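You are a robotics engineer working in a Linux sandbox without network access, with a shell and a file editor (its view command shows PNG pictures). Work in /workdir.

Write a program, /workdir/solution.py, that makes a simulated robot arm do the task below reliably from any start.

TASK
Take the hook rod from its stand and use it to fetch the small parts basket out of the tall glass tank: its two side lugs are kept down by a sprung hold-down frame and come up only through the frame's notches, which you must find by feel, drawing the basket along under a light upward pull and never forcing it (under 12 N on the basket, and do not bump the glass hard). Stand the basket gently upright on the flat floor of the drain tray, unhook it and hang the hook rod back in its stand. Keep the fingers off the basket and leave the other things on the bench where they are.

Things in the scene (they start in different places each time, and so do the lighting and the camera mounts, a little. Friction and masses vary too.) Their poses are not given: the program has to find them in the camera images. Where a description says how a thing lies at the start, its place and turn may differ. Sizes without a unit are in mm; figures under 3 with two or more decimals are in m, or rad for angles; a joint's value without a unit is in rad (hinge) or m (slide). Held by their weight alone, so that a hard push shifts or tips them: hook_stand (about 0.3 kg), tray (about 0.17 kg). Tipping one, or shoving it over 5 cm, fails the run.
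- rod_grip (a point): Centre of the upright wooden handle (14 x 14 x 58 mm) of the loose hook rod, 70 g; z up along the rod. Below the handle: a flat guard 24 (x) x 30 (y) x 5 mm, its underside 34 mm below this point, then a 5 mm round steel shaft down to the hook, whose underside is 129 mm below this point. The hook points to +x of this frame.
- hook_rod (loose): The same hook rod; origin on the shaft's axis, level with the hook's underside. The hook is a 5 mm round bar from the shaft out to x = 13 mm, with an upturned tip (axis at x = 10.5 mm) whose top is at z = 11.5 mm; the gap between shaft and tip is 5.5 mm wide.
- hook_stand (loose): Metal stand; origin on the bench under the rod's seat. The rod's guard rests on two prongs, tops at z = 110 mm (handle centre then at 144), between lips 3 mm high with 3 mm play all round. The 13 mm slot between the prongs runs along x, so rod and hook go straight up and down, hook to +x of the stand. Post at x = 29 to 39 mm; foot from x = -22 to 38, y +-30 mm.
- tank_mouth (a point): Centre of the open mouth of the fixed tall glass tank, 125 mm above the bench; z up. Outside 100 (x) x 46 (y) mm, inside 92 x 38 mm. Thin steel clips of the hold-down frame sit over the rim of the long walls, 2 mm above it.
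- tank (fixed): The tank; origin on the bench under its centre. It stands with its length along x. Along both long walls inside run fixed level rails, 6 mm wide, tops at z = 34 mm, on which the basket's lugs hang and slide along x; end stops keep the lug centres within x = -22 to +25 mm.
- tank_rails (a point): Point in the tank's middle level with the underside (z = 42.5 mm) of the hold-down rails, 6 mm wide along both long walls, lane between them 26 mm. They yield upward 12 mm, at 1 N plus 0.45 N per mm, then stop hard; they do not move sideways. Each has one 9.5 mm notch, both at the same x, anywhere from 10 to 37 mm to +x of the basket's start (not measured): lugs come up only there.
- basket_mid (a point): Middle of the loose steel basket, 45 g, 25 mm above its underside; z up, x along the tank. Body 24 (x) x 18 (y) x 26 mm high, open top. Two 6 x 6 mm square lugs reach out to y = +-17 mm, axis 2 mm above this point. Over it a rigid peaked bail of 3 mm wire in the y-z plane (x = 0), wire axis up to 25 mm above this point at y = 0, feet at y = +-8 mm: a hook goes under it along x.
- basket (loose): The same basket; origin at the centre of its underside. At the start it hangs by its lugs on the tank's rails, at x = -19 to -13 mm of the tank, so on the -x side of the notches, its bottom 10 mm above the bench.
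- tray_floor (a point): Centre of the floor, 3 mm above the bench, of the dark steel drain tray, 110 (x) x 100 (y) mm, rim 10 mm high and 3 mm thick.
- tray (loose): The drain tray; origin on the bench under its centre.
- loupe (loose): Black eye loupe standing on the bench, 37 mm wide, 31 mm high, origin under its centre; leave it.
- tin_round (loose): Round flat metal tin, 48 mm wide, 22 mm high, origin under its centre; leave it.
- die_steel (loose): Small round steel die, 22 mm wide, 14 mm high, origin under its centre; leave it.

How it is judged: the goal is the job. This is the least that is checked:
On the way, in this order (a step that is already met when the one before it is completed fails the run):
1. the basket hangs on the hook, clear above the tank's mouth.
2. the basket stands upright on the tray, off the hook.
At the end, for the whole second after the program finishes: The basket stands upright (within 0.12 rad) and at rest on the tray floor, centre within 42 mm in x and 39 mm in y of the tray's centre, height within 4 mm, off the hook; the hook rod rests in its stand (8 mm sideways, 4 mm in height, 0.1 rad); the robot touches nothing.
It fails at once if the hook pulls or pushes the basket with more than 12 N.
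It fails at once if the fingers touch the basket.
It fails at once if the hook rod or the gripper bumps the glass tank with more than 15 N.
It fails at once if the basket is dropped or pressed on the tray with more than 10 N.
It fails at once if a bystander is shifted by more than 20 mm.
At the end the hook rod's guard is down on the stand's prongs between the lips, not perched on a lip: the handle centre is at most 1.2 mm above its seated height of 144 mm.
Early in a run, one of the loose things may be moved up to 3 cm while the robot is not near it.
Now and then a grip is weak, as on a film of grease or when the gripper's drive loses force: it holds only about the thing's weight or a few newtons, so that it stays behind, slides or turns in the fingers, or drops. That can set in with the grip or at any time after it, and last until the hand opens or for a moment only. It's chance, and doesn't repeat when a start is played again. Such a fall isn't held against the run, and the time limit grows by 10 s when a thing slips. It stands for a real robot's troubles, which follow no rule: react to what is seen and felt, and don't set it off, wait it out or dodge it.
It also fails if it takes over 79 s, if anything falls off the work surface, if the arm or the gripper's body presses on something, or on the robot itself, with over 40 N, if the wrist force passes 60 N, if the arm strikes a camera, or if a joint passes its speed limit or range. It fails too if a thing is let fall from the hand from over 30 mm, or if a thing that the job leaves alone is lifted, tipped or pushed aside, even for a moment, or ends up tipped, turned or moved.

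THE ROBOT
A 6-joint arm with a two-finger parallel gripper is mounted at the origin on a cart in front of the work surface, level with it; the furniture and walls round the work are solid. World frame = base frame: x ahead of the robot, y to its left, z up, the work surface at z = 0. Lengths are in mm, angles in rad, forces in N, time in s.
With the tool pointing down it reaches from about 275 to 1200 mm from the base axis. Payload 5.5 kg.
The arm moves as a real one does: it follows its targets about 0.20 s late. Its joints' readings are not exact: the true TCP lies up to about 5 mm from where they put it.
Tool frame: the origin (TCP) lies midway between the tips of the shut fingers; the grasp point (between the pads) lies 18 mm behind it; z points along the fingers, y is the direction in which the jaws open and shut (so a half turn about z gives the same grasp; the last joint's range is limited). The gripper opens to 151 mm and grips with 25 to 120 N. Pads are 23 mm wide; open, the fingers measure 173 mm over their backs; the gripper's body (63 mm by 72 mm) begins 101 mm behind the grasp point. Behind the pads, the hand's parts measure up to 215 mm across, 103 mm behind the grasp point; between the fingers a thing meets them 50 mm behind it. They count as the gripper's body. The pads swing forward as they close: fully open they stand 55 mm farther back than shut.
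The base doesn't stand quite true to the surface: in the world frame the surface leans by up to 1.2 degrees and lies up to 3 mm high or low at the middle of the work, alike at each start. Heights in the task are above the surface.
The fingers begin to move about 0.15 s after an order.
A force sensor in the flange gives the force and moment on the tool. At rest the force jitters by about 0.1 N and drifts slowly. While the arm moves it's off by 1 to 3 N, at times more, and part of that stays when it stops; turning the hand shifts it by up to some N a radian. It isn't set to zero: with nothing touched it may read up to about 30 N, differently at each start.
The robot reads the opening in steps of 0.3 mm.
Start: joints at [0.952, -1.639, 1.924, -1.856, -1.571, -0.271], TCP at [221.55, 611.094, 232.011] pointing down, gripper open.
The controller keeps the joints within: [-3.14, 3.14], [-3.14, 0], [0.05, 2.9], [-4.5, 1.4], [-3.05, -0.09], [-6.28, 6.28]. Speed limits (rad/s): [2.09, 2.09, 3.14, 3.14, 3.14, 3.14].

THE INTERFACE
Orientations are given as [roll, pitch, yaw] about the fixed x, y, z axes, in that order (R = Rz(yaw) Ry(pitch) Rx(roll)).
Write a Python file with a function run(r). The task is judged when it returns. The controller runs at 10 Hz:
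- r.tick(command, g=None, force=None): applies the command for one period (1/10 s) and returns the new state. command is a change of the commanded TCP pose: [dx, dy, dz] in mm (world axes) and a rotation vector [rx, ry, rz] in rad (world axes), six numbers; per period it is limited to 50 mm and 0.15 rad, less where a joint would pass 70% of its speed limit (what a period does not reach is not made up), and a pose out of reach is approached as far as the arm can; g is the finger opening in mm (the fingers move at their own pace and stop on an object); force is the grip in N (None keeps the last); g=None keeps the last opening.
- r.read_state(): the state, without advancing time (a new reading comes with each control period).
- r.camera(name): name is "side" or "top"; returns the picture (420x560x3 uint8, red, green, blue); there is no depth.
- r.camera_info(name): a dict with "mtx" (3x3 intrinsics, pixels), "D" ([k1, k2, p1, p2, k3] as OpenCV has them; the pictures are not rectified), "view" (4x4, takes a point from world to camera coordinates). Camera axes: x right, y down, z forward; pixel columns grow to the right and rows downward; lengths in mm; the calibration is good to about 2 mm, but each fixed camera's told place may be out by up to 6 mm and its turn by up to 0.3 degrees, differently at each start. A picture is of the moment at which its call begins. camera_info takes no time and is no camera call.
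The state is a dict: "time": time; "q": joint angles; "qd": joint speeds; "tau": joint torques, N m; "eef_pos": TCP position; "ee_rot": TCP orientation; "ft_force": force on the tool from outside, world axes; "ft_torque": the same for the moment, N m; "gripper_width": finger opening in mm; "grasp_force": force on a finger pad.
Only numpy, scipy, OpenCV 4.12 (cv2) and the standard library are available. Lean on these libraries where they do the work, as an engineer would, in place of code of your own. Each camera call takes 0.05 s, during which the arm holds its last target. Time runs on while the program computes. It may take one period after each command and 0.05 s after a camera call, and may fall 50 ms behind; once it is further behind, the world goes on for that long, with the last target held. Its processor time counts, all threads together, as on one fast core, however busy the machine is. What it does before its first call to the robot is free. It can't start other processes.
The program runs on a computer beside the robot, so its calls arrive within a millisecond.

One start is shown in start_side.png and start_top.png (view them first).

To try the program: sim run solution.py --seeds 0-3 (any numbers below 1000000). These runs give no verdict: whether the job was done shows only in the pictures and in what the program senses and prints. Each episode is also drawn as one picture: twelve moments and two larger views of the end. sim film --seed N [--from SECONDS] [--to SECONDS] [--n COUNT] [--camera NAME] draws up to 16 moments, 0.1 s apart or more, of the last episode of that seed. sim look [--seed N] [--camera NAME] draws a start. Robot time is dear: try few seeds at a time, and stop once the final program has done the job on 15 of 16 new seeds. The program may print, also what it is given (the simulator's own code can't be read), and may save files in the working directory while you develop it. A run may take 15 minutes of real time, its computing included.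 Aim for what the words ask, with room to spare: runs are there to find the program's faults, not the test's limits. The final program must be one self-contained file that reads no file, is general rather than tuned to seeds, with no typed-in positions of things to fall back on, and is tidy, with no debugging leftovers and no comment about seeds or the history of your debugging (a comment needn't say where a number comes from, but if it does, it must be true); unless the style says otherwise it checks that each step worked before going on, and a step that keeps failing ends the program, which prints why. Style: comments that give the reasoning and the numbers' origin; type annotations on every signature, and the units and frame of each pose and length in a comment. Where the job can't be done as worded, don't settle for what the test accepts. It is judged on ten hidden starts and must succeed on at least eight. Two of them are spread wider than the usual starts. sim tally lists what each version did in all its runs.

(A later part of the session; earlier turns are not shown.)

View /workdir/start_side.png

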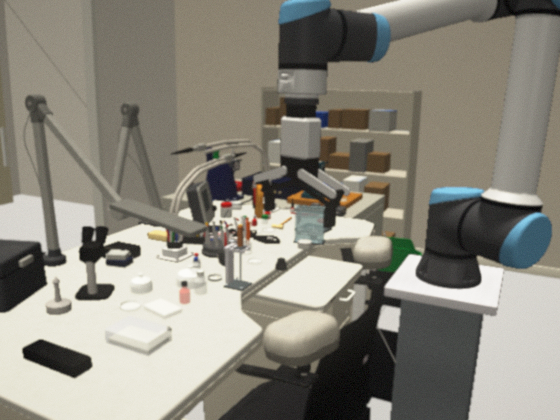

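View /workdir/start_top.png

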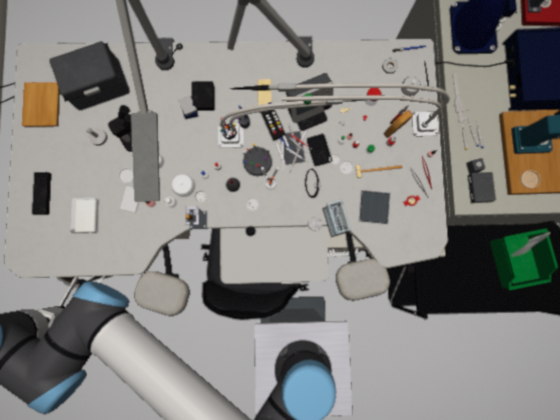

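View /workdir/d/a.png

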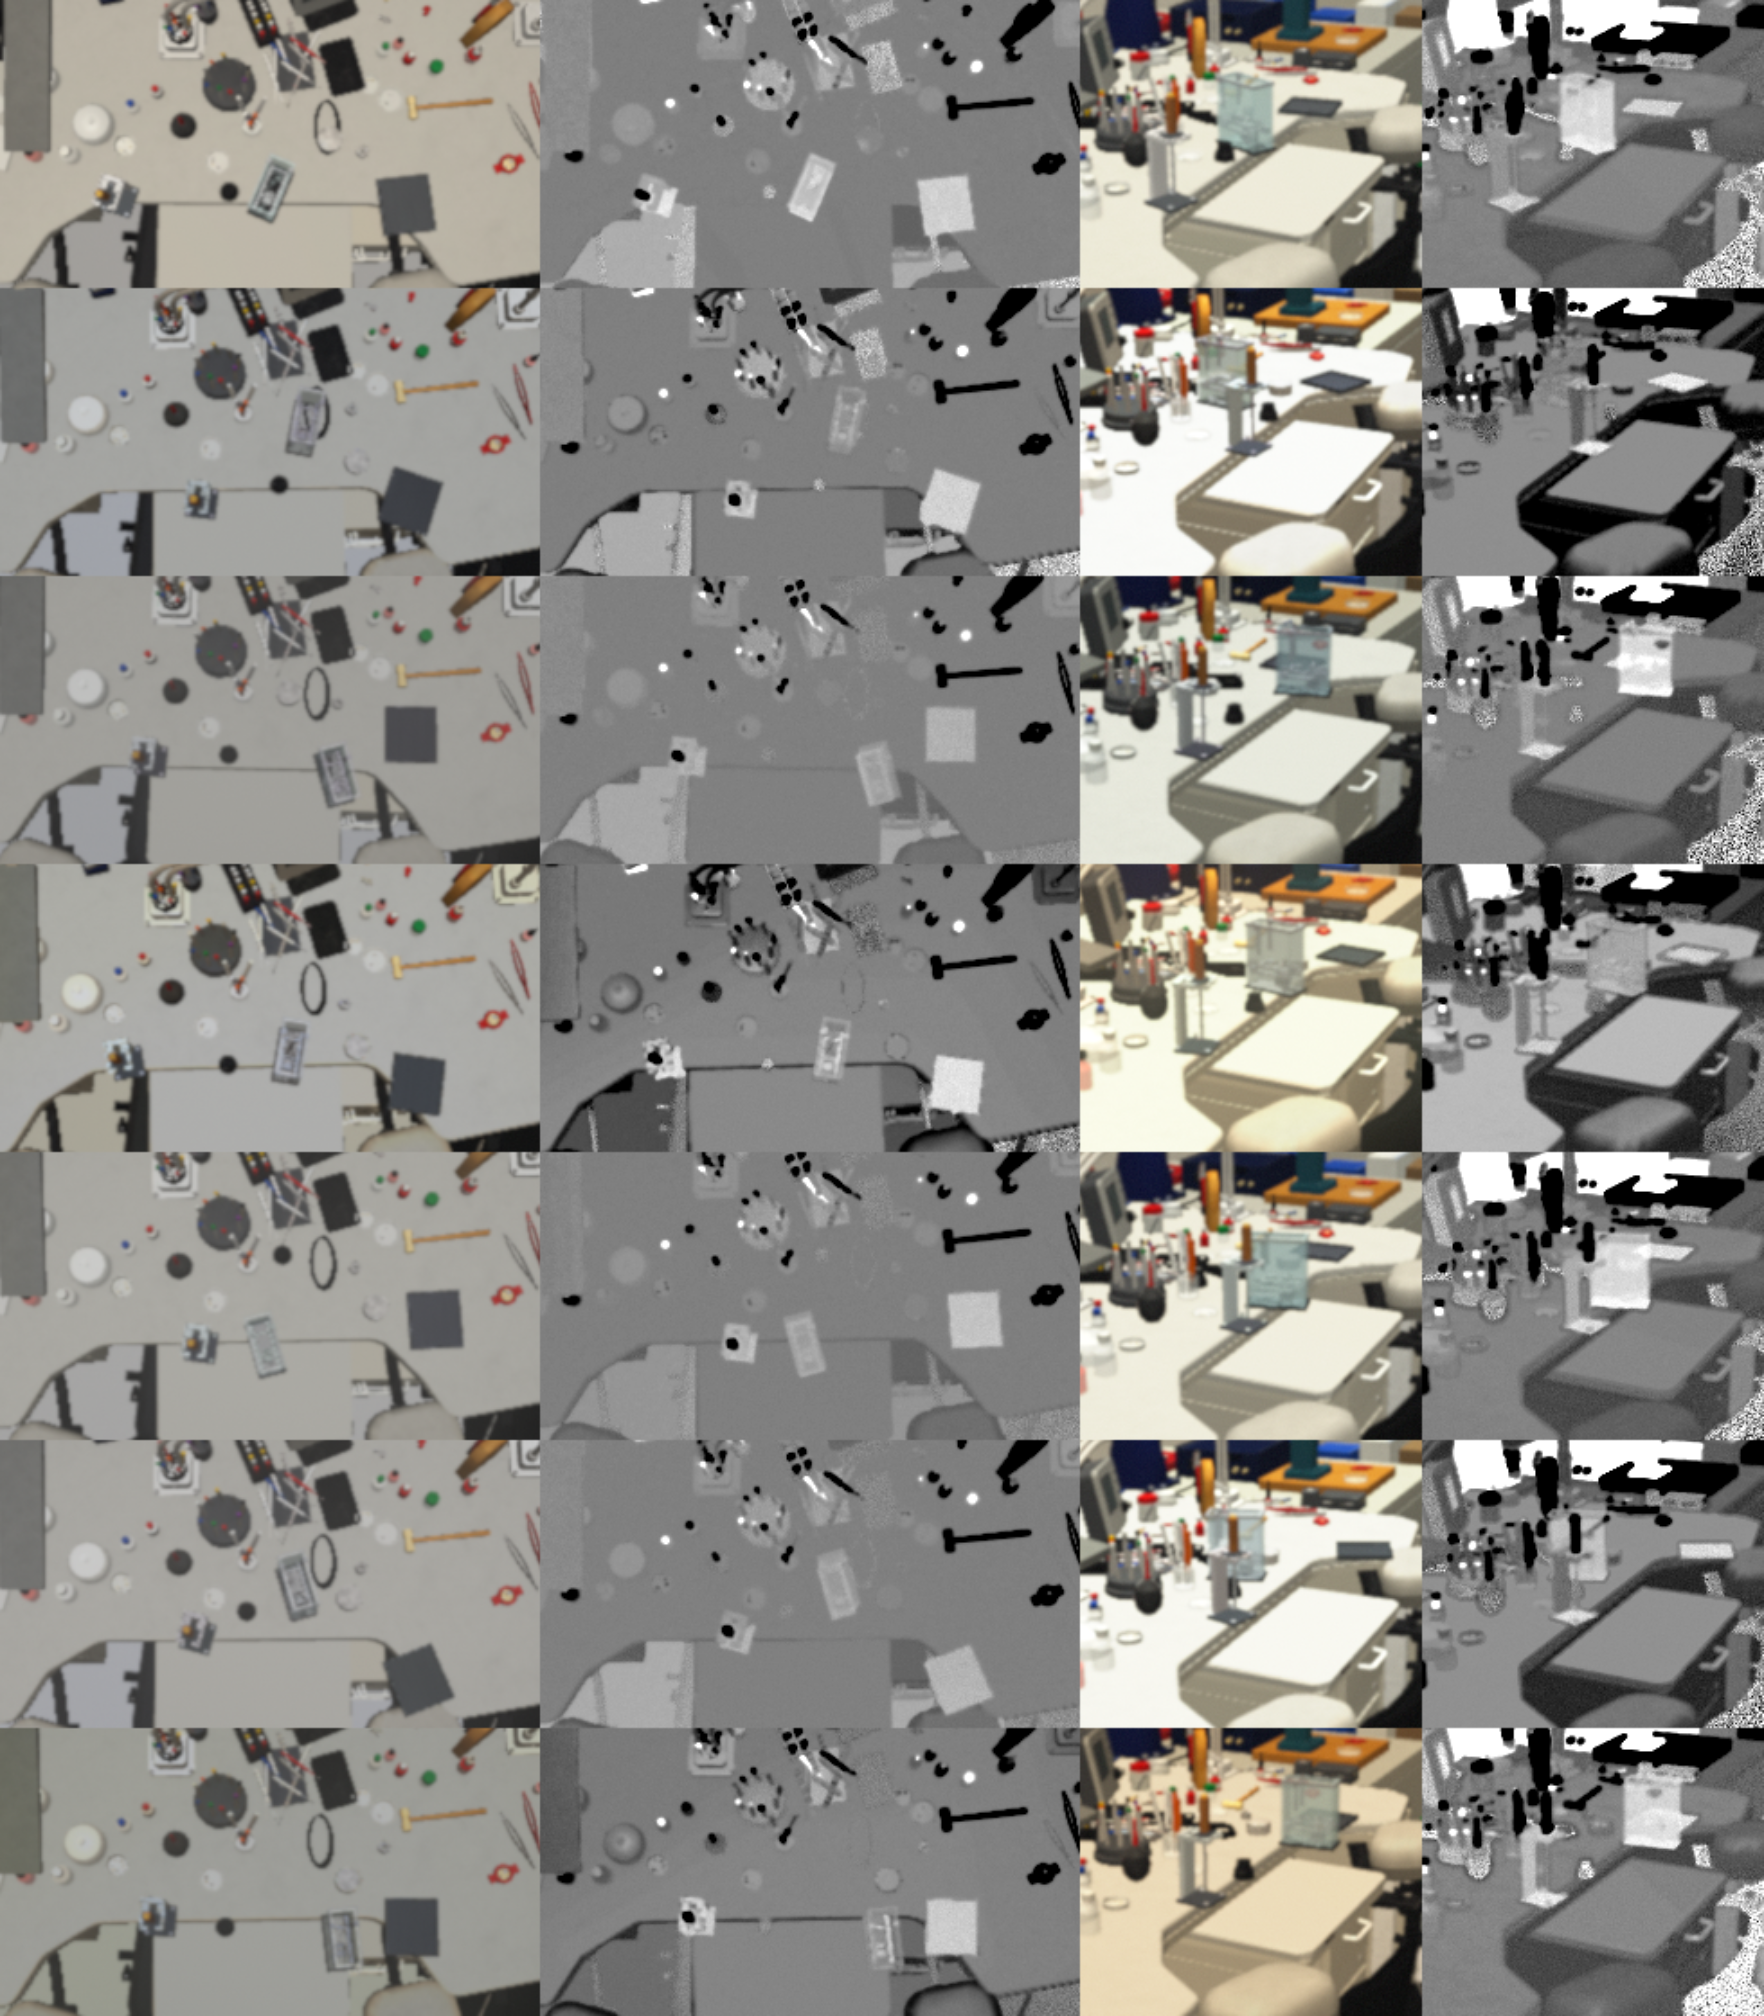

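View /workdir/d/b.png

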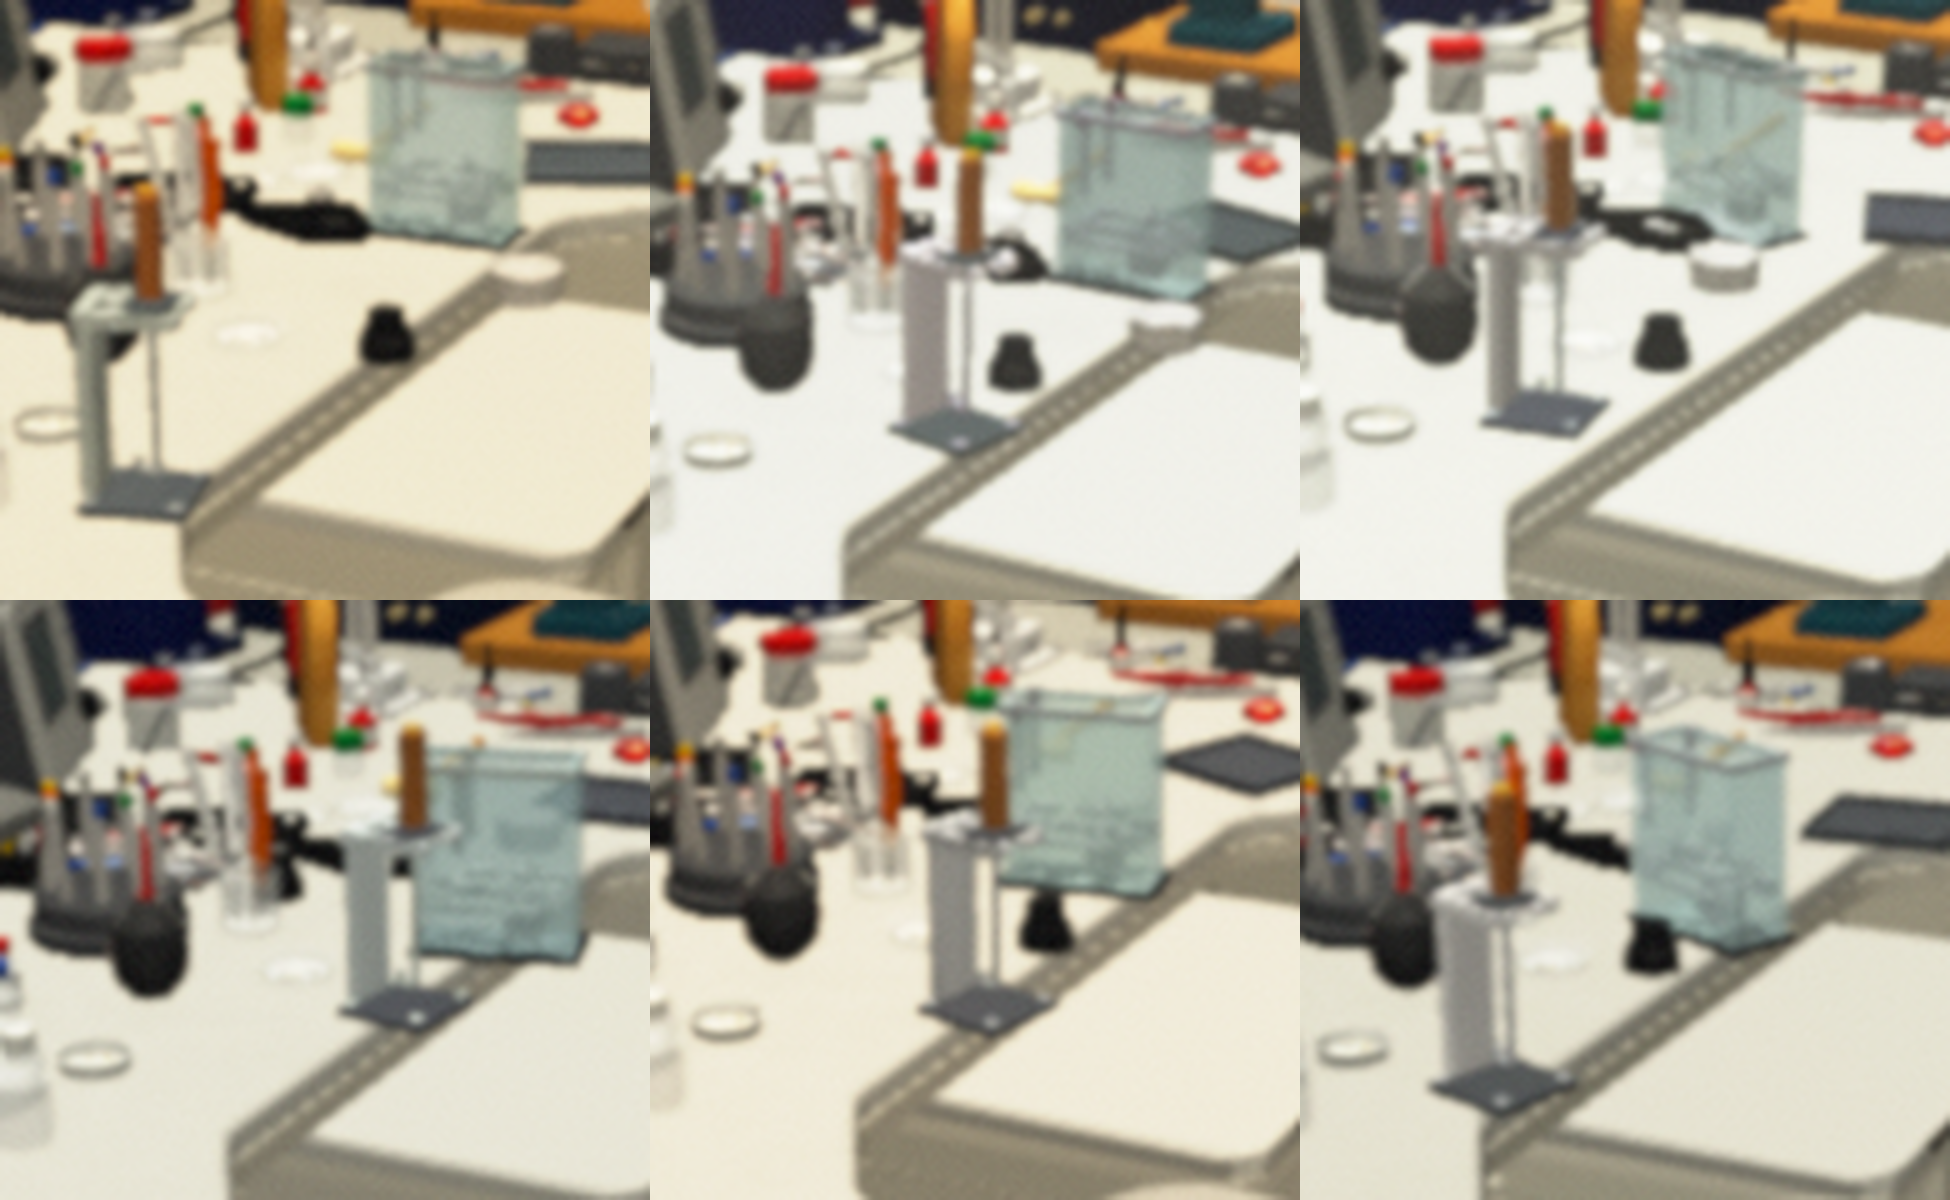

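```bash
cd /workdir; cat > vis.py <<'E'
import numpy as np, cv2
from scipy.spatial.transform import Rotation as Ro
class Camera:
    def __init__(s,info):
        s.K=np.array(info['mtx'],float);s.D=np.array(info['D'],float);v=np.array(info['view'],float)
        s.R=v[:3,:3];s.c=-s.R.T@v[:3,3]
    def project(s,p):
        q=(np.asarray(p,float)-s.c)@s.R.T
        n=q[...,:2]/q[...,2:]; r2=(n*n).sum(-1,keepdims=True)
        return n*(1+s.D[0]*r2+s.D[1]*r2*r2)*s.K[[0,1],[0,1]]+s.K[:2,2]
    def ray(s,uv):
        n=cv2.undistortPoints(np.array(uv,float).reshape(1,1,2),s.K,s.D).ravel()
        return s.R.T@np.r_[n,1]
    def at(s,uv,z):
        d=s.ray(uv);return s.c+d*(z-s.c[2])/d[2]
def rz(a): c,s=np.cos(a),np.sin(a);return np.array([[c,-s,0],[s,c,0],[0,0,1.]])
FACES=np.array([[0,1,3,2],[4,5,7,6],[0,1,5,4],[2,3,7,6],[0,2,6,4],[1,3,7,5]])
class Shape:
    """parts: (material, x0,x1,y0,y1,z0,z1), painted in order"""
    def __init__(s,parts):
        s.mat=np.array([p[0] for p in parts])
        s.v=np.array([[[x,y,z] for x in p[1:3] for y in p[3:5] for z in p[5:7]] for p in parts],float)
        s.n=1+6*(s.mat.max()+1)
SS=4;BLUR=.75
def labels(cam,sh,pos,R,roi):
    x0,y0,x1,y1=roi
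    uv=cam.project(sh.v@R.T+pos)
    pt=np.round((((uv-(x0,y0))+.5)*SS-.5)*16).astype(np.int32)
    eye=R.T@(cam.c-pos)
    vis=np.stack([eye<sh.v[:,0],eye>sh.v[:,7]],-1).reshape(-1,6)
    im=np.zeros(((y1-y0)*SS,(x1-x0)*SS),np.uint8)
    for b,f in zip(*np.nonzero(vis)):
        cv2.fillConvexPoly(im,pt[b,FACES[f]],int(1+6*sh.mat[b]+f),cv2.LINE_8,4)
    return im
def soften(a):
    return cv2.GaussianBlur(cv2.resize(a,None,fx=1/SS,fy=1/SS,interpolation=cv2.INTER_AREA),(0,0),BLUR)
def window(cam,sh,pos,R,m):
    uv=cam.project(sh.v@R.T+pos).reshape(-1,2)
    lo=np.maximum(np.floor(uv.min(0))-m,0);hi=np.minimum(np.ceil(uv.max(0))+m+1,(560,420))
    return tuple(int(k) for k in (*lo,*hi))
def fit(cam,img,sh,place,p,h,bg=None,rounds=3,its=3,dbg=None):
    p=np.array(p,float)
    for rnd in range(rounds):
        roi=window(cam,sh,*place(p),6);x0,y0,x1,y1=roi
        I=img[y0:y1,x0:x1]
        lab=labels(cam,sh,*place(p),roi)
        sil=(soften((lab>0).astype(np.float32))>.03).astype(np.uint8)
        hole=cv2.dilate(sil,np.ones((3,3),np.uint8)) if rnd<rounds-1 else sil
        B=cv2.inpaint(np.clip(I,0,255).astype(np.uint8),hole,2,cv2.INPAINT_TELEA).astype(np.float32) if bg is None else bg[y0:y1,x0:x1]
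        m=hole>0;Im=I[m];Bm=B[m];w=np.ones(len(Im))
        for it in range(its):
            lab=labels(cam,sh,*place(p),roi)
            ids=np.flatnonzero(np.bincount(lab.ravel(),minlength=1)[1:])+1
            A=np.stack([soften((lab==k).astype(np.float32))[m] for k in ids],1)
            y=Im-(1-A.sum(1))[:,None]*Bm
            for _ in range(2):
                Aw=A*w[:,None]
                prior=(A.T@Im)/A.sum(0)[:,None].clip(1e-6)
                col=np.linalg.solve(Aw.T@A+.05*np.eye(len(ids)),Aw.T@y+.05*prior)
                res=y-A@col
                e=np.sqrt((res**2).mean(1));sc=max(np.median(e)*2.5,4)
                w=1/(1+(e/sc)**2)
            lut=np.zeros((256,4),np.float32);lut[ids,:3]=col;lut[0,3]=1
            def draw(q):
                a=soften(lut[labels(cam,sh,*place(q),roi)])[m];return a[:,:3]+a[:,3:]*Bm
            J=np.stack([(draw(p+d)-draw(p-d)).ravel()/2 for d in np.diag(h)],1)
            W=np.repeat(w,3)[:,None]*J
            p+=np.clip(1.3*np.linalg.solve(W.T@J+1*np.eye(len(p)),W.T@res.ravel()),-3,3)*h
    if dbg is not None:
        M=B.copy();M[m]=draw(p);dbg+= [I,M]
    return p,np.mean(np.log1p((e/8)**2)),1-(e**2).sum()/((Im-Bm)**2).mean(1).sum()
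X0,X1,Y0,Y1,CELL=300,860,-640,600,4
def plan(cam,ch,z):
    g=np.stack(np.meshgrid(np.arange(X0,X1,CELL),np.arange(Y0,Y1,CELL),[z],indexing='ij'),-1)[:,:,0]
    return cv2.remap(ch,cam.project(g).astype(np.float32),None,cv2.INTER_LINEAR,borderMode=cv2.BORDER_REPLICATE)
def cues(img):
    L=np.log(cv2.GaussianBlur(img,(0,0),.6)+8)
    t=L[...,2]-L[...,0];l=L.mean(-1)
    return t,l
def rect(yaw,a,b,n=24):
    g=np.arange(-n,n+1)*CELL;X,Y=np.meshgrid(g,g,indexing='ij')
    u=X*np.cos(yaw)+Y*np.sin(yaw);v=-X*np.sin(yaw)+Y*np.cos(yaw)
    return (np.clip((a/2-abs(u))/CELL+.5,0,1)*np.clip((b/2-abs(v))/CELL+.5,0,1)).astype(np.float32)
def search(mask,a,b,yaws,k=3):
    S=[]
    for y in yaws:
        i=rect(y,a-6,b-6);o=rect(y,a+30,b+30)-rect(y,a+8,b+8)
        S.append(cv2.filter2D(mask,-1,i/i.sum()-o/o.sum()))
    S=np.array(S);best=S.max(0);out=[]
    for _ in range(k):
        i,j=np.unravel_index(best.argmax(),best.shape)
        out.append((X0+i*CELL,Y0+j*CELL,yaws[S[:,i,j].argmax()],best[i,j]))
        cv2.circle(best,(int(j),int(i)),15,-9,-1)
    return np.array(out)
def coarse(cam,img):
    t,l=cues(img)
    T=plan(cam,t,5);L=plan(cam,l,5);t0,l0=np.median(T),np.median(L)
    t=t-t0;l=l-l0
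    blue=np.clip(t/.06,0,1)
    tray=search(plan(cam,blue*np.clip((-l-.3)/.2,0,1),8),112,102,np.arange(-1.57,1.57,.157))
    tank=search(plan(cam,np.clip(t/.05,0,1)*np.clip((l+.8)/.25,0,1),60),112,56,np.arange(-1.57,1.57,.13))
    return tray,tank,t,l
E
cat > t1.py <<'E'
from vis import *
import pickle,glob,time
np.set_printoptions(precision=2,suppress=True,linewidth=220)
for i,f in enumerate(sorted(glob.glob('d/s0*.pkl'))):
    d=pickle.load(open(f,'rb'));cam=Camera(d['top_i']);img=np.array(d['top'],np.float32).mean(0)
    t0=time.process_time();tray,tank,t,l=coarse(cam,img)
    print(i,tray[0],tray[1],'|',tank[0],tank[1],round(time.process_time()-t0,2))
E
python3 t1.py
```

```text
0 [ 480.   -200.      0.16    0.95] [712.   140.     0.63   0.64] | [508.    60.    -0.4    0.84] [300.   596.    -1.57   0.65] 0.63
1 [ 492.   -272.      0.31    0.96] [ 308.   -420.      1.41    0.5 ] | [540.   -84.    -0.01   0.79] [500.   392.     0.9    0.41] 0.5
2 [ 444.   -340.      0.16    0.97] [ 300.   -428.      0.      0.48] | [600.   -28.    -0.27   0.81] [540.   -12.    -0.27   0.47] 0.49
3 [ 440.   -132.     -0.16    0.88] [712.   136.     0.47   0.64] | [592.    12.    -0.01   0.86] [300.   576.    -1.57   0.82] 0.53
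4 [ 504.   -208.     -0.31    0.97] [ 308.   -420.      1.41    0.55] | [300.   584.    -1.57   0.81] [524.   -72.    -0.14   0.8 ] 0.46
5 [ 448.   -224.     -0.31    0.95] [ 300.   -428.     -1.57    0.6 ] | [300.   596.     1.55   0.81] [608.   -28.    -0.27   0.7 ] 0.48
6 [ 552.   -236.      0.      0.95] [708.   140.     0.47   0.45] | [468.   -84.     0.25   0.9 ] [300.   580.    -1.57   0.79] 0.48
7 [ 528.   -236.     -0.31    0.98] [ 300.   -416.     -1.57    0.63] | [ 576.   -108.     -0.14    0.83] [300.   580.    -1.57   0.82] 0.49
8 [ 436.   -244.     -0.16    0.94] [756.    20.     0.16   0.3 ] | [508.    -4.    -0.14   0.58] [508.   324.     0.25   0.29] 0.46
9 [ 472.   -184.      0.47    0.95] [ 300.   -424.     -1.57    0.63] | [ 596.   -100.     -0.4     0.82] [300.   596.    -1.57   0.7 ] 0.5
10 [ 484.   -200.      0.31    0.95] [ 416.   -568.      1.41    0.49] | [508.   -48.    -0.14   0.73] [300.   596.     1.55   0.68] 0.52
11 [ 416.   -184.      0.      0.94] [ 308.   -428.      1.41    0.51] | [520.     0.    -0.01   0.89] [300.   576.     1.55   0.58] 0.48
12 [ 460.   -148.      0.31    0.95] [ 300.   -424.     -1.57    0.58] | [300.   596.     1.55   0.84] [480.   104.    -0.01   0.83] 0.46
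13 [ 524.   -256.      0.      0.97] [720.   144.     0.63   0.42] | [476.    68.     0.25   0.94] [300.   596.    -1.57   0.56] 0.46
14 [ 552.   -264.      0.      0.97] [ 300.   -420.     -1.57    0.59] | [468.   -68.    -0.4    0.76] [300.   596.    -1.44   0.65] 0.46
15 [ 400.   -220.      0.31    0.95] [ 616.   -636.     -0.63    0.42] | [576.     4.     0.25   0.84] [300.   584.    -1.57   0.81] 0.53
16 [ 484.   -240.     -0.16    0.95] [ 300.   -436.     -1.57    0.59] | [ 560.   -104.      0.12    0.77] [372.   396.     0.12   0.46] 0.49
17 [ 456.   -216.      0.      0.97] [752.    24.     0.16   0.29] | [432.   -76.    -0.01   0.57] [772.   236.     1.42   0.47] 0.48
18 [ 516.   -252.     -0.31    0.96] [712.   148.     0.47   0.65] | [524.    28.     0.12   0.81] [300.   584.    -1.57   0.81] 0.48
19 [ 516.   -272.      0.      0.96] [ 300.   -420.     -1.57    0.63] | [548.   -72.    -0.14   0.8 ] [516.   304.     0.38   0.46] 0.46
```

```bash
cd /workdir; cat > t2.py <<'E'
from vis import *
import pickle,glob,time,sys
np.set_printoptions(precision=2,suppress=True,linewidth=220)
st=[(108,135),(565,122),(1122,122),(1602,130),(155,362),(683,370),(1125,340),(1636,355),(117,577),(645,552),(1135,582),(1672,598),(122,781),(681,793),(1183,820),(1664,795),(200,1031),(641,1011),(1143,1023),(1603,1007)]
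def stand(g,rod=True):
    P=[(0,-22,38,-30,30,0,g['ft'])]
    P+=[(1,x-2.5,x+2.5,y-2.5,y+2.5,g['ft'],g['ft']+1) for x in (-22+g['sc'],38-g['sc']) for y in (-30+g['sc'],30-g['sc'])]
    P+=[(2,29,39,-g['pw'],g['pw'],g['ft'],110-g['th'])]
    if rod:P+=[(3,-2,2,-2,2,15,110)]
    P+=[(2,g['x0'],39,-g['fw'],-6.5,110-g['th'],111),(2,g['x1'],39,-6.5,6.5,110-g['th'],111),(2,g['x0'],39,6.5,g['fw'],110-g['th'],111)]
    if rod:P+=[(4,-12,12,-15,15,110,115),(5,-7,7,-7,7,115,173)]
    return Shape(P)
G=dict(ft=4,sc=6,pw=18,th=5,x0=-18,x1=27,fw=21)
def tank(g):
    a,b,t=50,23,g['t']
    P=[(0,-a-g['m'],a+g['m'],-b-g['m'],b+g['m'],0,g['bz']),(1,-a,a,-b,b,g['bz'],125)]
    return P
data=[]
for i,f in enumerate(sorted(glob.glob('d/s0*.pkl'))):
    d=pickle.load(open(f,'rb'));data.append((Camera(d['top_i']),np.array(d['top'],np.float32).mean(0),Camera(d['side_i']),np.array(d['side'],np.float32).mean(0)))
def show(dbg,fn,k=6,n=8,S=44):
    ims=[]
    for a in dbg:
        o=np.zeros((S,S,3),np.uint8);a=a[:S,:S];o[:a.shape[0],:a.shape[1]]=np.clip(a[...,::-1],0,255);ims.append(cv2.resize(o,None,fx=k,fy=k,interpolation=cv2.INTER_CUBIC))
    while len(ims)%n: ims.append(ims[0]*0)
    cv2.imwrite(fn,np.vstack([np.hstack(ims[i:i+n]) for i in range(0,len(ims),n)]))
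place=lambda p:(np.array([p[0],p[1],0]),rz(p[2]))
if __name__=='__main__':
  dbg=[];PS=[]
  for i,(cam,img,_,_) in enumerate(data):
    u=(st[i][0]-493*(i%4))/1.7+140;v=(st[i][1]-221*(i//4))/1.7+150
    c=img[int(v)-15:int(v)+15,int(u)-15:int(u)+15];o=cv2.GaussianBlur(c[...,0]-c[...,2],(0,0),1);k=np.unravel_index(o.argmax(),o.shape)
    p=cam.at((int(u)-15+k[1],int(v)-15+k[0]),168)
    t0=time.process_time()
    rs=[fit(cam,img,stand(G),place,[p[0],p[1],y],np.array([1,1,.04]),rounds=2) for y in (-.3,0,.3)]
    b=min(rs,key=lambda r:r[1]);r=fit(cam,img,stand(G),place,b[0],np.array([1,1,.04]),dbg=dbg);PS.append(r[0])
    print(i,r,[q[0] for q in rs],time.process_time()-t0)
  show(dbg,'d/a.png',5)
  pickle.dump(PS,open('d/ps.pkl','wb'))
E
python3 t2.py
```

View /workdir/d/a.png

```text
0 (array([484.14, 349.9 ,  -0.3 ]), np.float64(0.4859942738228986), np.float64(0.971664876549995)) [array([484.12, 349.91,  -0.3 ]), array([484.26, 349.98,  -0.3 ]), array([484.84, 349.99,   0.21])] 0.16768985599999997
1 (array([481.44, 401.32,   0.26]), np.float64(0.4483205025883377), np.float64(0.9815044954094101)) [array([480.9 , 402.03,  -0.18]), array([481.38, 401.29,   0.26]), array([481.47, 401.38,   0.26])] 0.13892950199999987
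2 (array([497.69, 288.93,  -0.25]), np.float64(0.4818865325108514), np.float64(0.9806617632249476)) [array([497.59, 288.91,  -0.25]), array([497.92, 288.96,  -0.25]), array([498.89, 289.07,   0.13])] 0.13458488400000013
3 (array([473.42, 311.  ,   0.03]), np.float64(0.7222095842806728), np.float64(0.9484030172522548)) [array([473.73, 311.07,   0.01]), array([473.5 , 310.97,   0.03]), array([473.51, 310.76,   0.04])] 0.13559167199999989
4 (array([480.34, 240.87,  -0.26]), np.float64(0.4174312561032824), np.float64(0.9812469468851918)) [array([480.3 , 240.88,  -0.26]), array([480.43, 240.82,  -0.25]), array([480.76, 240.32,   0.04])] 0.1403705340000001
5 (array([446.97, 179.76,  -0.13]), np.float64(0.43990502436117634), np.float64(0.9805076034880357)) [array([446.95, 179.8 ,  -0.13]), array([446.98, 179.78,  -0.13]), array([446.83, 179.8 ,  -0.11])] 0.13069251800000004
6 (array([481.71, 270.61,  -0.08]), np.float64(0.2731627791114774), np.float64(0.9860174227306715)) [array([481.68, 270.62,  -0.08]), array([481.73, 270.64,  -0.08]), array([481.25, 271.53,   0.16])] 0.13866407700000005
7 (array([461.36, 217.83,  -0.17]), np.float64(0.4181431662828127), np.float64(0.9833184157817813)) [array([461.31, 217.84,  -0.17]), array([461.33, 217.82,  -0.17]), array([461.58, 217.68,  -0.13])] 0.12498511400000023
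8 (array([484.38, 308.38,   0.18]), np.float64(0.589226136161664), np.float64(0.9681320006378923)) [array([484.35, 308.38,   0.15]), array([484.4 , 308.39,   0.18]), array([484.39, 308.42,   0.18])] 0.13704506799999994
9 (array([520.1 , 272.48,   0.17]), np.float64(0.4613259803639686), np.float64(0.9821910998234693)) [array([519.69, 271.97,  -0.03]), array([520.01, 272.5 ,   0.17]), array([520.09, 272.48,   0.18])] 0.14872038499999984
10 (array([461.07, 243.28,  -0.22]), np.float64(0.4278719891310027), np.float64(0.9773830432613912)) [array([461.09, 243.29,  -0.22]), array([461.07, 243.36,  -0.22]), array([461.67, 243.98,  -0.07])] 0.12619732400000006
11 (array([440.05, 173.16,  -0.28]), np.float64(0.39838958556759846), np.float64(0.9841263381793912)) [array([440.06, 173.17,  -0.28]), array([440.12, 173.16,  -0.27]), array([440.17, 172.62,  -0.05])] 0.14311509300000003
12 (array([495.31, 306.54,  -0.2 ]), np.float64(0.5602937296011609), np.float64(0.9679536609450703)) [array([495.29, 306.54,  -0.2 ]), array([495.33, 306.57,  -0.2 ]), array([496.24, 306.81,   0.14])] 0.14868772600000035
13 (array([473.2 , 192.19,  -0.14]), np.float64(0.3994563400581853), np.float64(0.9767022341505279)) [array([473.15, 192.15,  -0.14]), array([473.2 , 192.17,  -0.14]), array([473.11, 192.08,  -0.1 ])] 0.12530756900000029
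14 (array([443.31, 166.93,   0.21]), np.float64(0.5802327069501849), np.float64(0.9757278533156928)) [array([442.1 , 167.09,  -0.13]), array([443.37, 166.95,   0.21]), array([443.32, 166.93,   0.22])] 0.12455102200000034
15 (array([479.44, 196.78,  -0.28]), np.float64(0.2824397091772189), np.float64(0.9879752284772526)) [array([479.43, 196.79,  -0.28]), array([479.53, 196.77,  -0.27]), array([479.88, 196.56,   0.07])] 0.12819126000000036
16 (array([434.04, 162.23,  -0.08]), np.float64(0.5296904636613907), np.float64(0.9778927912285351)) [array([434.04, 162.22,  -0.09]), array([434.01, 162.25,  -0.08]), array([433.81, 162.27,  -0.06])] 0.1258747849999997
17 (array([469.28, 261.89,  -0.08]), np.float64(0.363810662090166), np.float64(0.9754822675158904)) [array([469.28, 261.88,  -0.08]), array([469.29, 261.88,  -0.08]), array([469.73, 261.8 ,   0.  ])] 0.12273818999999975
18 (array([462.56, 257.44,  -0.25]), np.float64(0.48849901112444405), np.float64(0.9752920554117999)) [array([462.56, 257.42,  -0.25]), array([462.55, 257.41,  -0.25]), array([462.72, 257.13,   0.11])] 0.13585982499999982
19 (array([502.36, 313.44,  -0.27]), np.float64(0.3871313873001927), np.float64(0.9792178460425548)) [array([502.35, 313.45,  -0.26]), array([502.23, 313.5 ,  -0.26]), array([502.76, 313.64,   0.18])] 0.13474160999999985
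```

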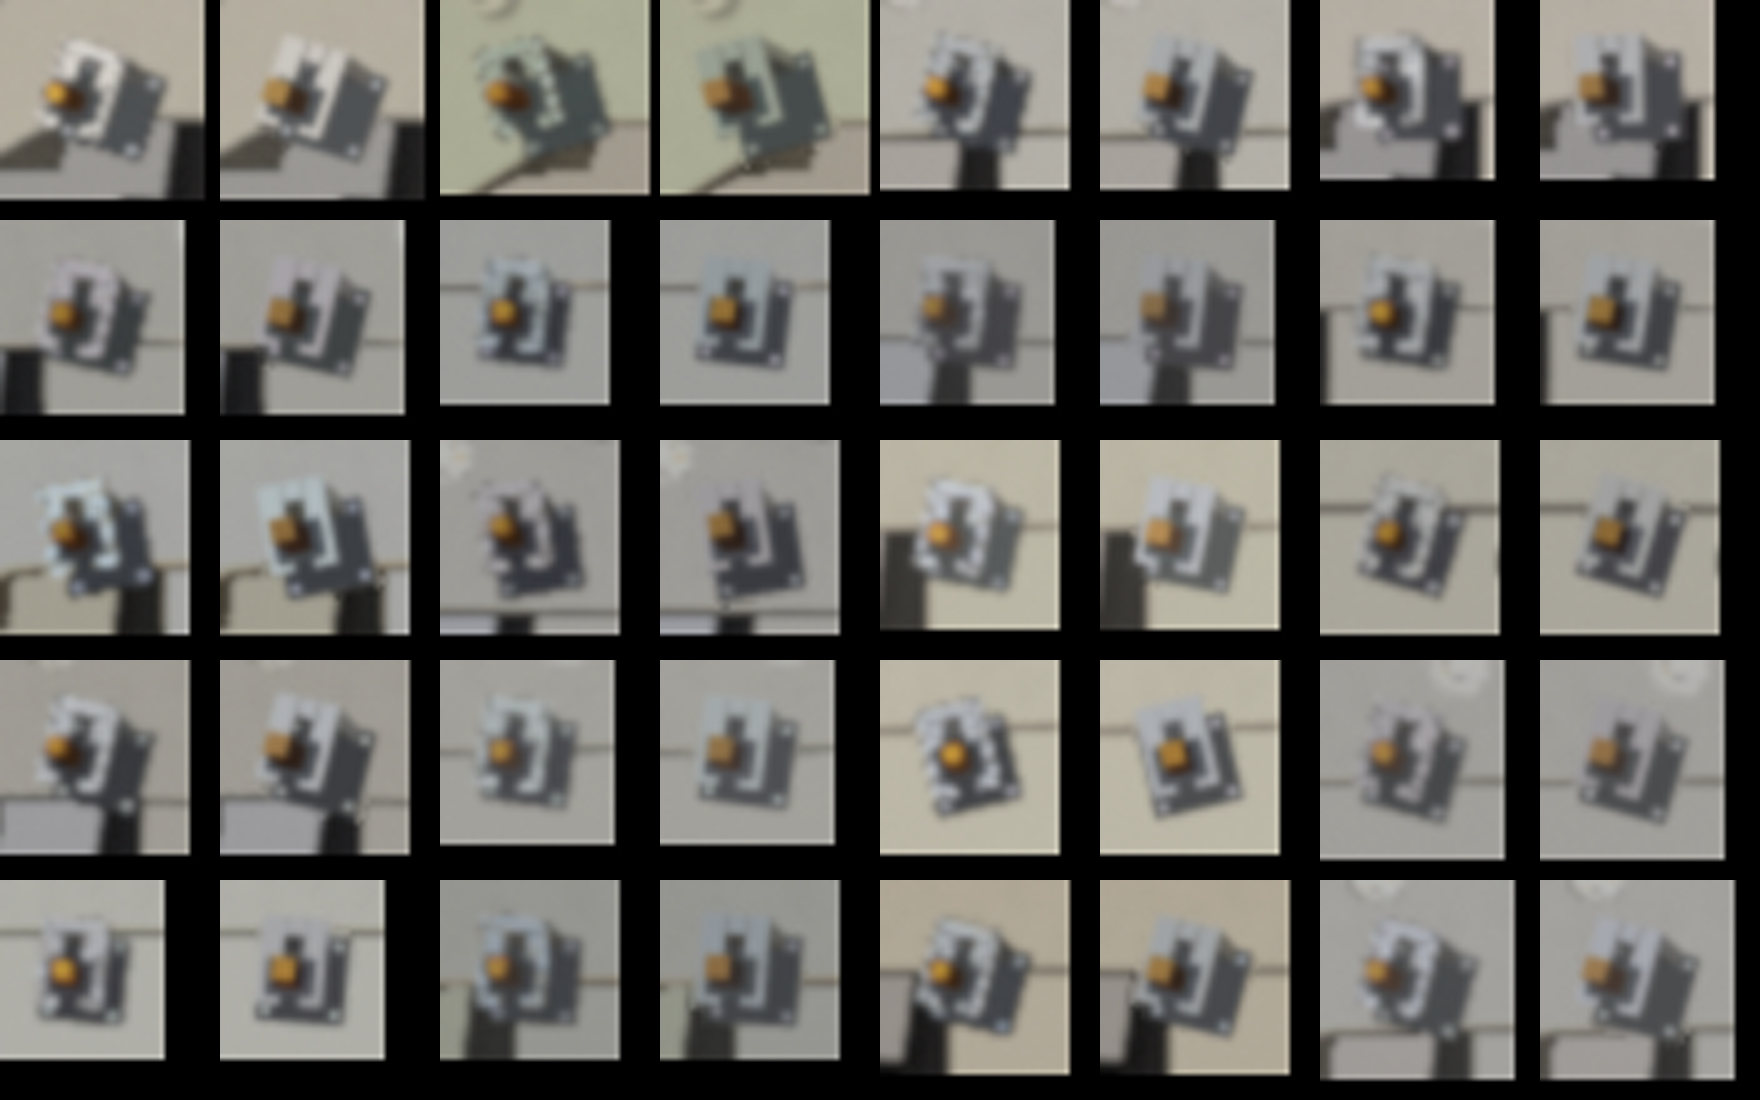

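```bash
cd /workdir; python3 - <<'E'
s=open('vis.py').read()
s=s.replace("""    for b,f in zip(*np.nonzero(vis)):
        cv2.fillConvexPoly(im,pt[b,FACES[f]],int(1+6*sh.mat[b]+f),cv2.LINE_8,4)""","""    for b in np.lexsort((-np.linalg.norm(sh.v.mean(1)-eye,axis=1),sh.layer)):
      for f in np.flatnonzero(vis[b]):
        cv2.fillConvexPoly(im,pt[b,FACES[f]],int(1+6*sh.mat[b]+f),cv2.LINE_8,4)""")
s=s.replace("        s.n=1+6","        s.layer=np.r_[0,np.cumsum(np.diff(s.mat)!=0)]\n        s.n=1+6")
open('vis.py','w').write(s)
E
cat > t3.py <<'E'
from t2 import *
import vis
def tank(g):
    a,b,t=50+g['o'],23+g['o'],g['t']
    P=[(0,-50-g['m'],50+g['m'],-23-g['m'],23+g['m'],0,g['bz']),(1,-50,50,-23,23,g['bz'],125)]
    P+=[(2,-g['fx'],g['fx'],-g['fy'],g['fy'],g['fz'],g['fz']),(3,-g['lx'],g['lx'],-g['ly'],g['ly'],g['lz'],g['lz']),(4,-28,-4,-9,9,36,36)]
    z=125-g['rz']
    P+=[(5,-a,a,-b,-b+t,z,125),(5,-a,a,b-t,b,z,125),(5,-a,-a+t,-b,b,z,125),(5,a-t,a,-b,b,z,125)]
    return Shape(P)
T=dict(o=0,t=4,m=3,bz=3,fx=46,fy=19,fz=45,lx=40,ly=12,lz=45,rz=2)
def tray(g): return Shape([(0,-g['a'],g['a'],-g['b'],g['b'],0,10)])
def tune(mk,g,PS,n=3,idx=0):
    def cost(g,its=1):
        sh=mk(g);rs=[fit(d[idx],d[idx+1],sh,place,p,np.array([1,1,.03]),rounds=1,its=its) for d,p in zip(data,PS)]
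        return np.mean([np.log(1-r[2]) for r in rs]),[r[0] for r in rs]
    for k in range(n):
        PS[:]=cost(g,4)[1];c=cost(g)[0]
        for key in g:
            for d in (1,-1):
                ok=False
                while True:
                    h=dict(g);h[key]+=d*(4 if key in('fz','lz') else 1 if k<n-1 else .5);c2=cost(h)[0]
                    if c2<c-1e-3 and (h[key]>=0 or key in('x0','o')):g,c,ok=h,c2,True
                    else:break
                if ok:break
        print(c,g,flush=True)
    return g
if __name__=='__main__':
    cv2.setNumThreads(1)
    PS=pickle.load(open('d/ps.pkl','rb'));tune(stand,G,PS)
    PT=[];PR=[]
    for cam,img,_,_ in data:
        a,b,_,_=coarse(cam,img);b=[q for q in b if q[0]>350][0]
        PT.append(fit(cam,img,tank(T),place,b[:3],np.array([1,1,.03]))[0]);PR.append(fit(cam,img,tray(dict(a=55,b=50)),place,a[0,:3],np.array([1,1,.03]))[0])
    tune(tray,dict(a=55,b=50),PR)
    T=tune(tank,T,PT);dbg=[]
    for (cam,img,_,_),p in zip(data,PT): print(p,fit(cam,img,tank(T),place,p,np.array([1,1,.03]),dbg=dbg))
    show(dbg,'d/a.png',4,8,54);pickle.dump((PS,PT,PR),open('d/all.pkl','wb'))
E
OMP_NUM_THREADS=1 python3 t3.py
```

View /workdir/d/a.png

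```text
-3.980247864787927 {'ft': 4, 'sc': 6, 'pw': 16, 'th': 5, 'x0': -19, 'x1': 29, 'fw': 21}
-3.9961731534968243 {'ft': 5, 'sc': 6, 'pw': 16, 'th': 4, 'x0': -19, 'x1': 29, 'fw': 21}
-4.008168685073684 {'ft': 5.5, 'sc': 6, 'pw': 16, 'th': 4, 'x0': -19, 'x1': 28.5, 'fw': 21}
-5.76344352123569 {'a': 54, 'b': 50}
-5.972296267172202 {'a': 54, 'b': 50}
-5.986346964785992 {'a': 54, 'b': 49.5}
-2.7021735051621483 {'o': 0, 't': 4, 'm': 4, 'bz': 3, 'fx': 41, 'fy': 18, 'fz': 45, 'lx': 41, 'ly': 11, 'lz': 45, 'rz': 7}
-2.742676980987676 {'o': 0, 't': 4, 'm': 4, 'bz': 8, 'fx': 41, 'fy': 18, 'fz': 45, 'lx': 41, 'ly': 11, 'lz': 41, 'rz': 9}
-2.756642734628502 {'o': 0, 't': 4, 'm': 4, 'bz': 8.5, 'fx': 40.5, 'fy': 18, 'fz': 45, 'lx': 41, 'ly': 11, 'lz': 41, 'rz': 9}
[505.    58.56  -0.4 ] (array([504.99,  58.58,  -0.4 ]), np.float64(0.5915321712472622), np.float64(0.9564389557835485))
[530.83 -79.4    0.03] (array([530.37, -79.29,   0.02]), np.float64(0.5813361645543916), np.float64(0.9419914868869482))
[601.67 -28.14  -0.32] (array([601.25, -28.  ,  -0.33]), np.float64(0.9789891178425721), np.float64(0.8410548456436194))
[588.33  12.4    0.02] (array([587.87,  12.4 ,   0.02]), np.float64(0.49823417476831383), np.float64(0.9435560291247045))
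[517.33 -68.25  -0.04] (array([517.25, -68.31,  -0.03]), np.float64(0.7254163678370501), np.float64(0.9304037520211971))
[614.89 -28.92  -0.22] (array([614.88, -28.88,  -0.21]), np.float64(0.9721093530269667), np.float64(0.7884263092206079))
[464.87 -85.79   0.28] (array([465.06, -85.76,   0.28]), np.float64(0.43934379786493827), np.float64(0.9454160626500113))
[ 575.68 -105.66   -0.18] (array([ 575.48, -105.43,   -0.18]), np.float64(0.5428851745991001), np.float64(0.9547024006895272))
[512.55  -7.23  -0.2 ] (array([515.96,  -6.01,  -0.19]), np.float64(0.8708688053156438), np.float64(0.8297746196188636))
[ 598.89 -101.22   -0.35] (array([ 598.82, -101.2 ,   -0.35]), np.float64(0.5015465021827675), np.float64(0.9473885012264515))
[502.23 -44.92  -0.14] (array([502.22, -44.88,  -0.14]), np.float64(0.5949764086566761), np.float64(0.9378804981151894))
[512.83   3.28   0.01] (array([512.8 ,   3.29,   0.01]), np.float64(0.5872797613787798), np.float64(0.934530715776897))
[476.72 101.29   0.03] (array([476.59, 101.36,   0.03]), np.float64(0.4319943556921724), np.float64(0.9564572706053536))
[473.84  67.25   0.24] (array([473.78,  67.27,   0.24]), np.float64(0.31313177005917336), np.float64(0.9231414974215437))
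[463.81 -65.07  -0.35] (array([463.75, -64.96,  -0.35]), np.float64(0.5121600245280737), np.float64(0.9718012194361318))
[571.19   4.55   0.27] (array([571.08,   4.57,   0.27]), np.float64(0.4599087497211979), np.float64(0.945661374063085))
[557.62 -98.76   0.15] (array([557.49, -98.79,   0.15]), np.float64(0.6521922305878493), np.float64(0.9520173098082395))
[429.49 -75.82   0.08] (array([429.47, -75.81,   0.08]), np.float64(0.3817817104589809), np.float64(0.9586165081891325))
[518.29  28.8    0.19] (array([518.21,  28.81,   0.19]), np.float64(0.6411639849867352), np.float64(0.9160544922303505))
[541.38 -69.54  -0.05] (array([541.42, -69.58,  -0.05]), np.float64(0.6742730617387949), np.float64(0.940394460429524))
```

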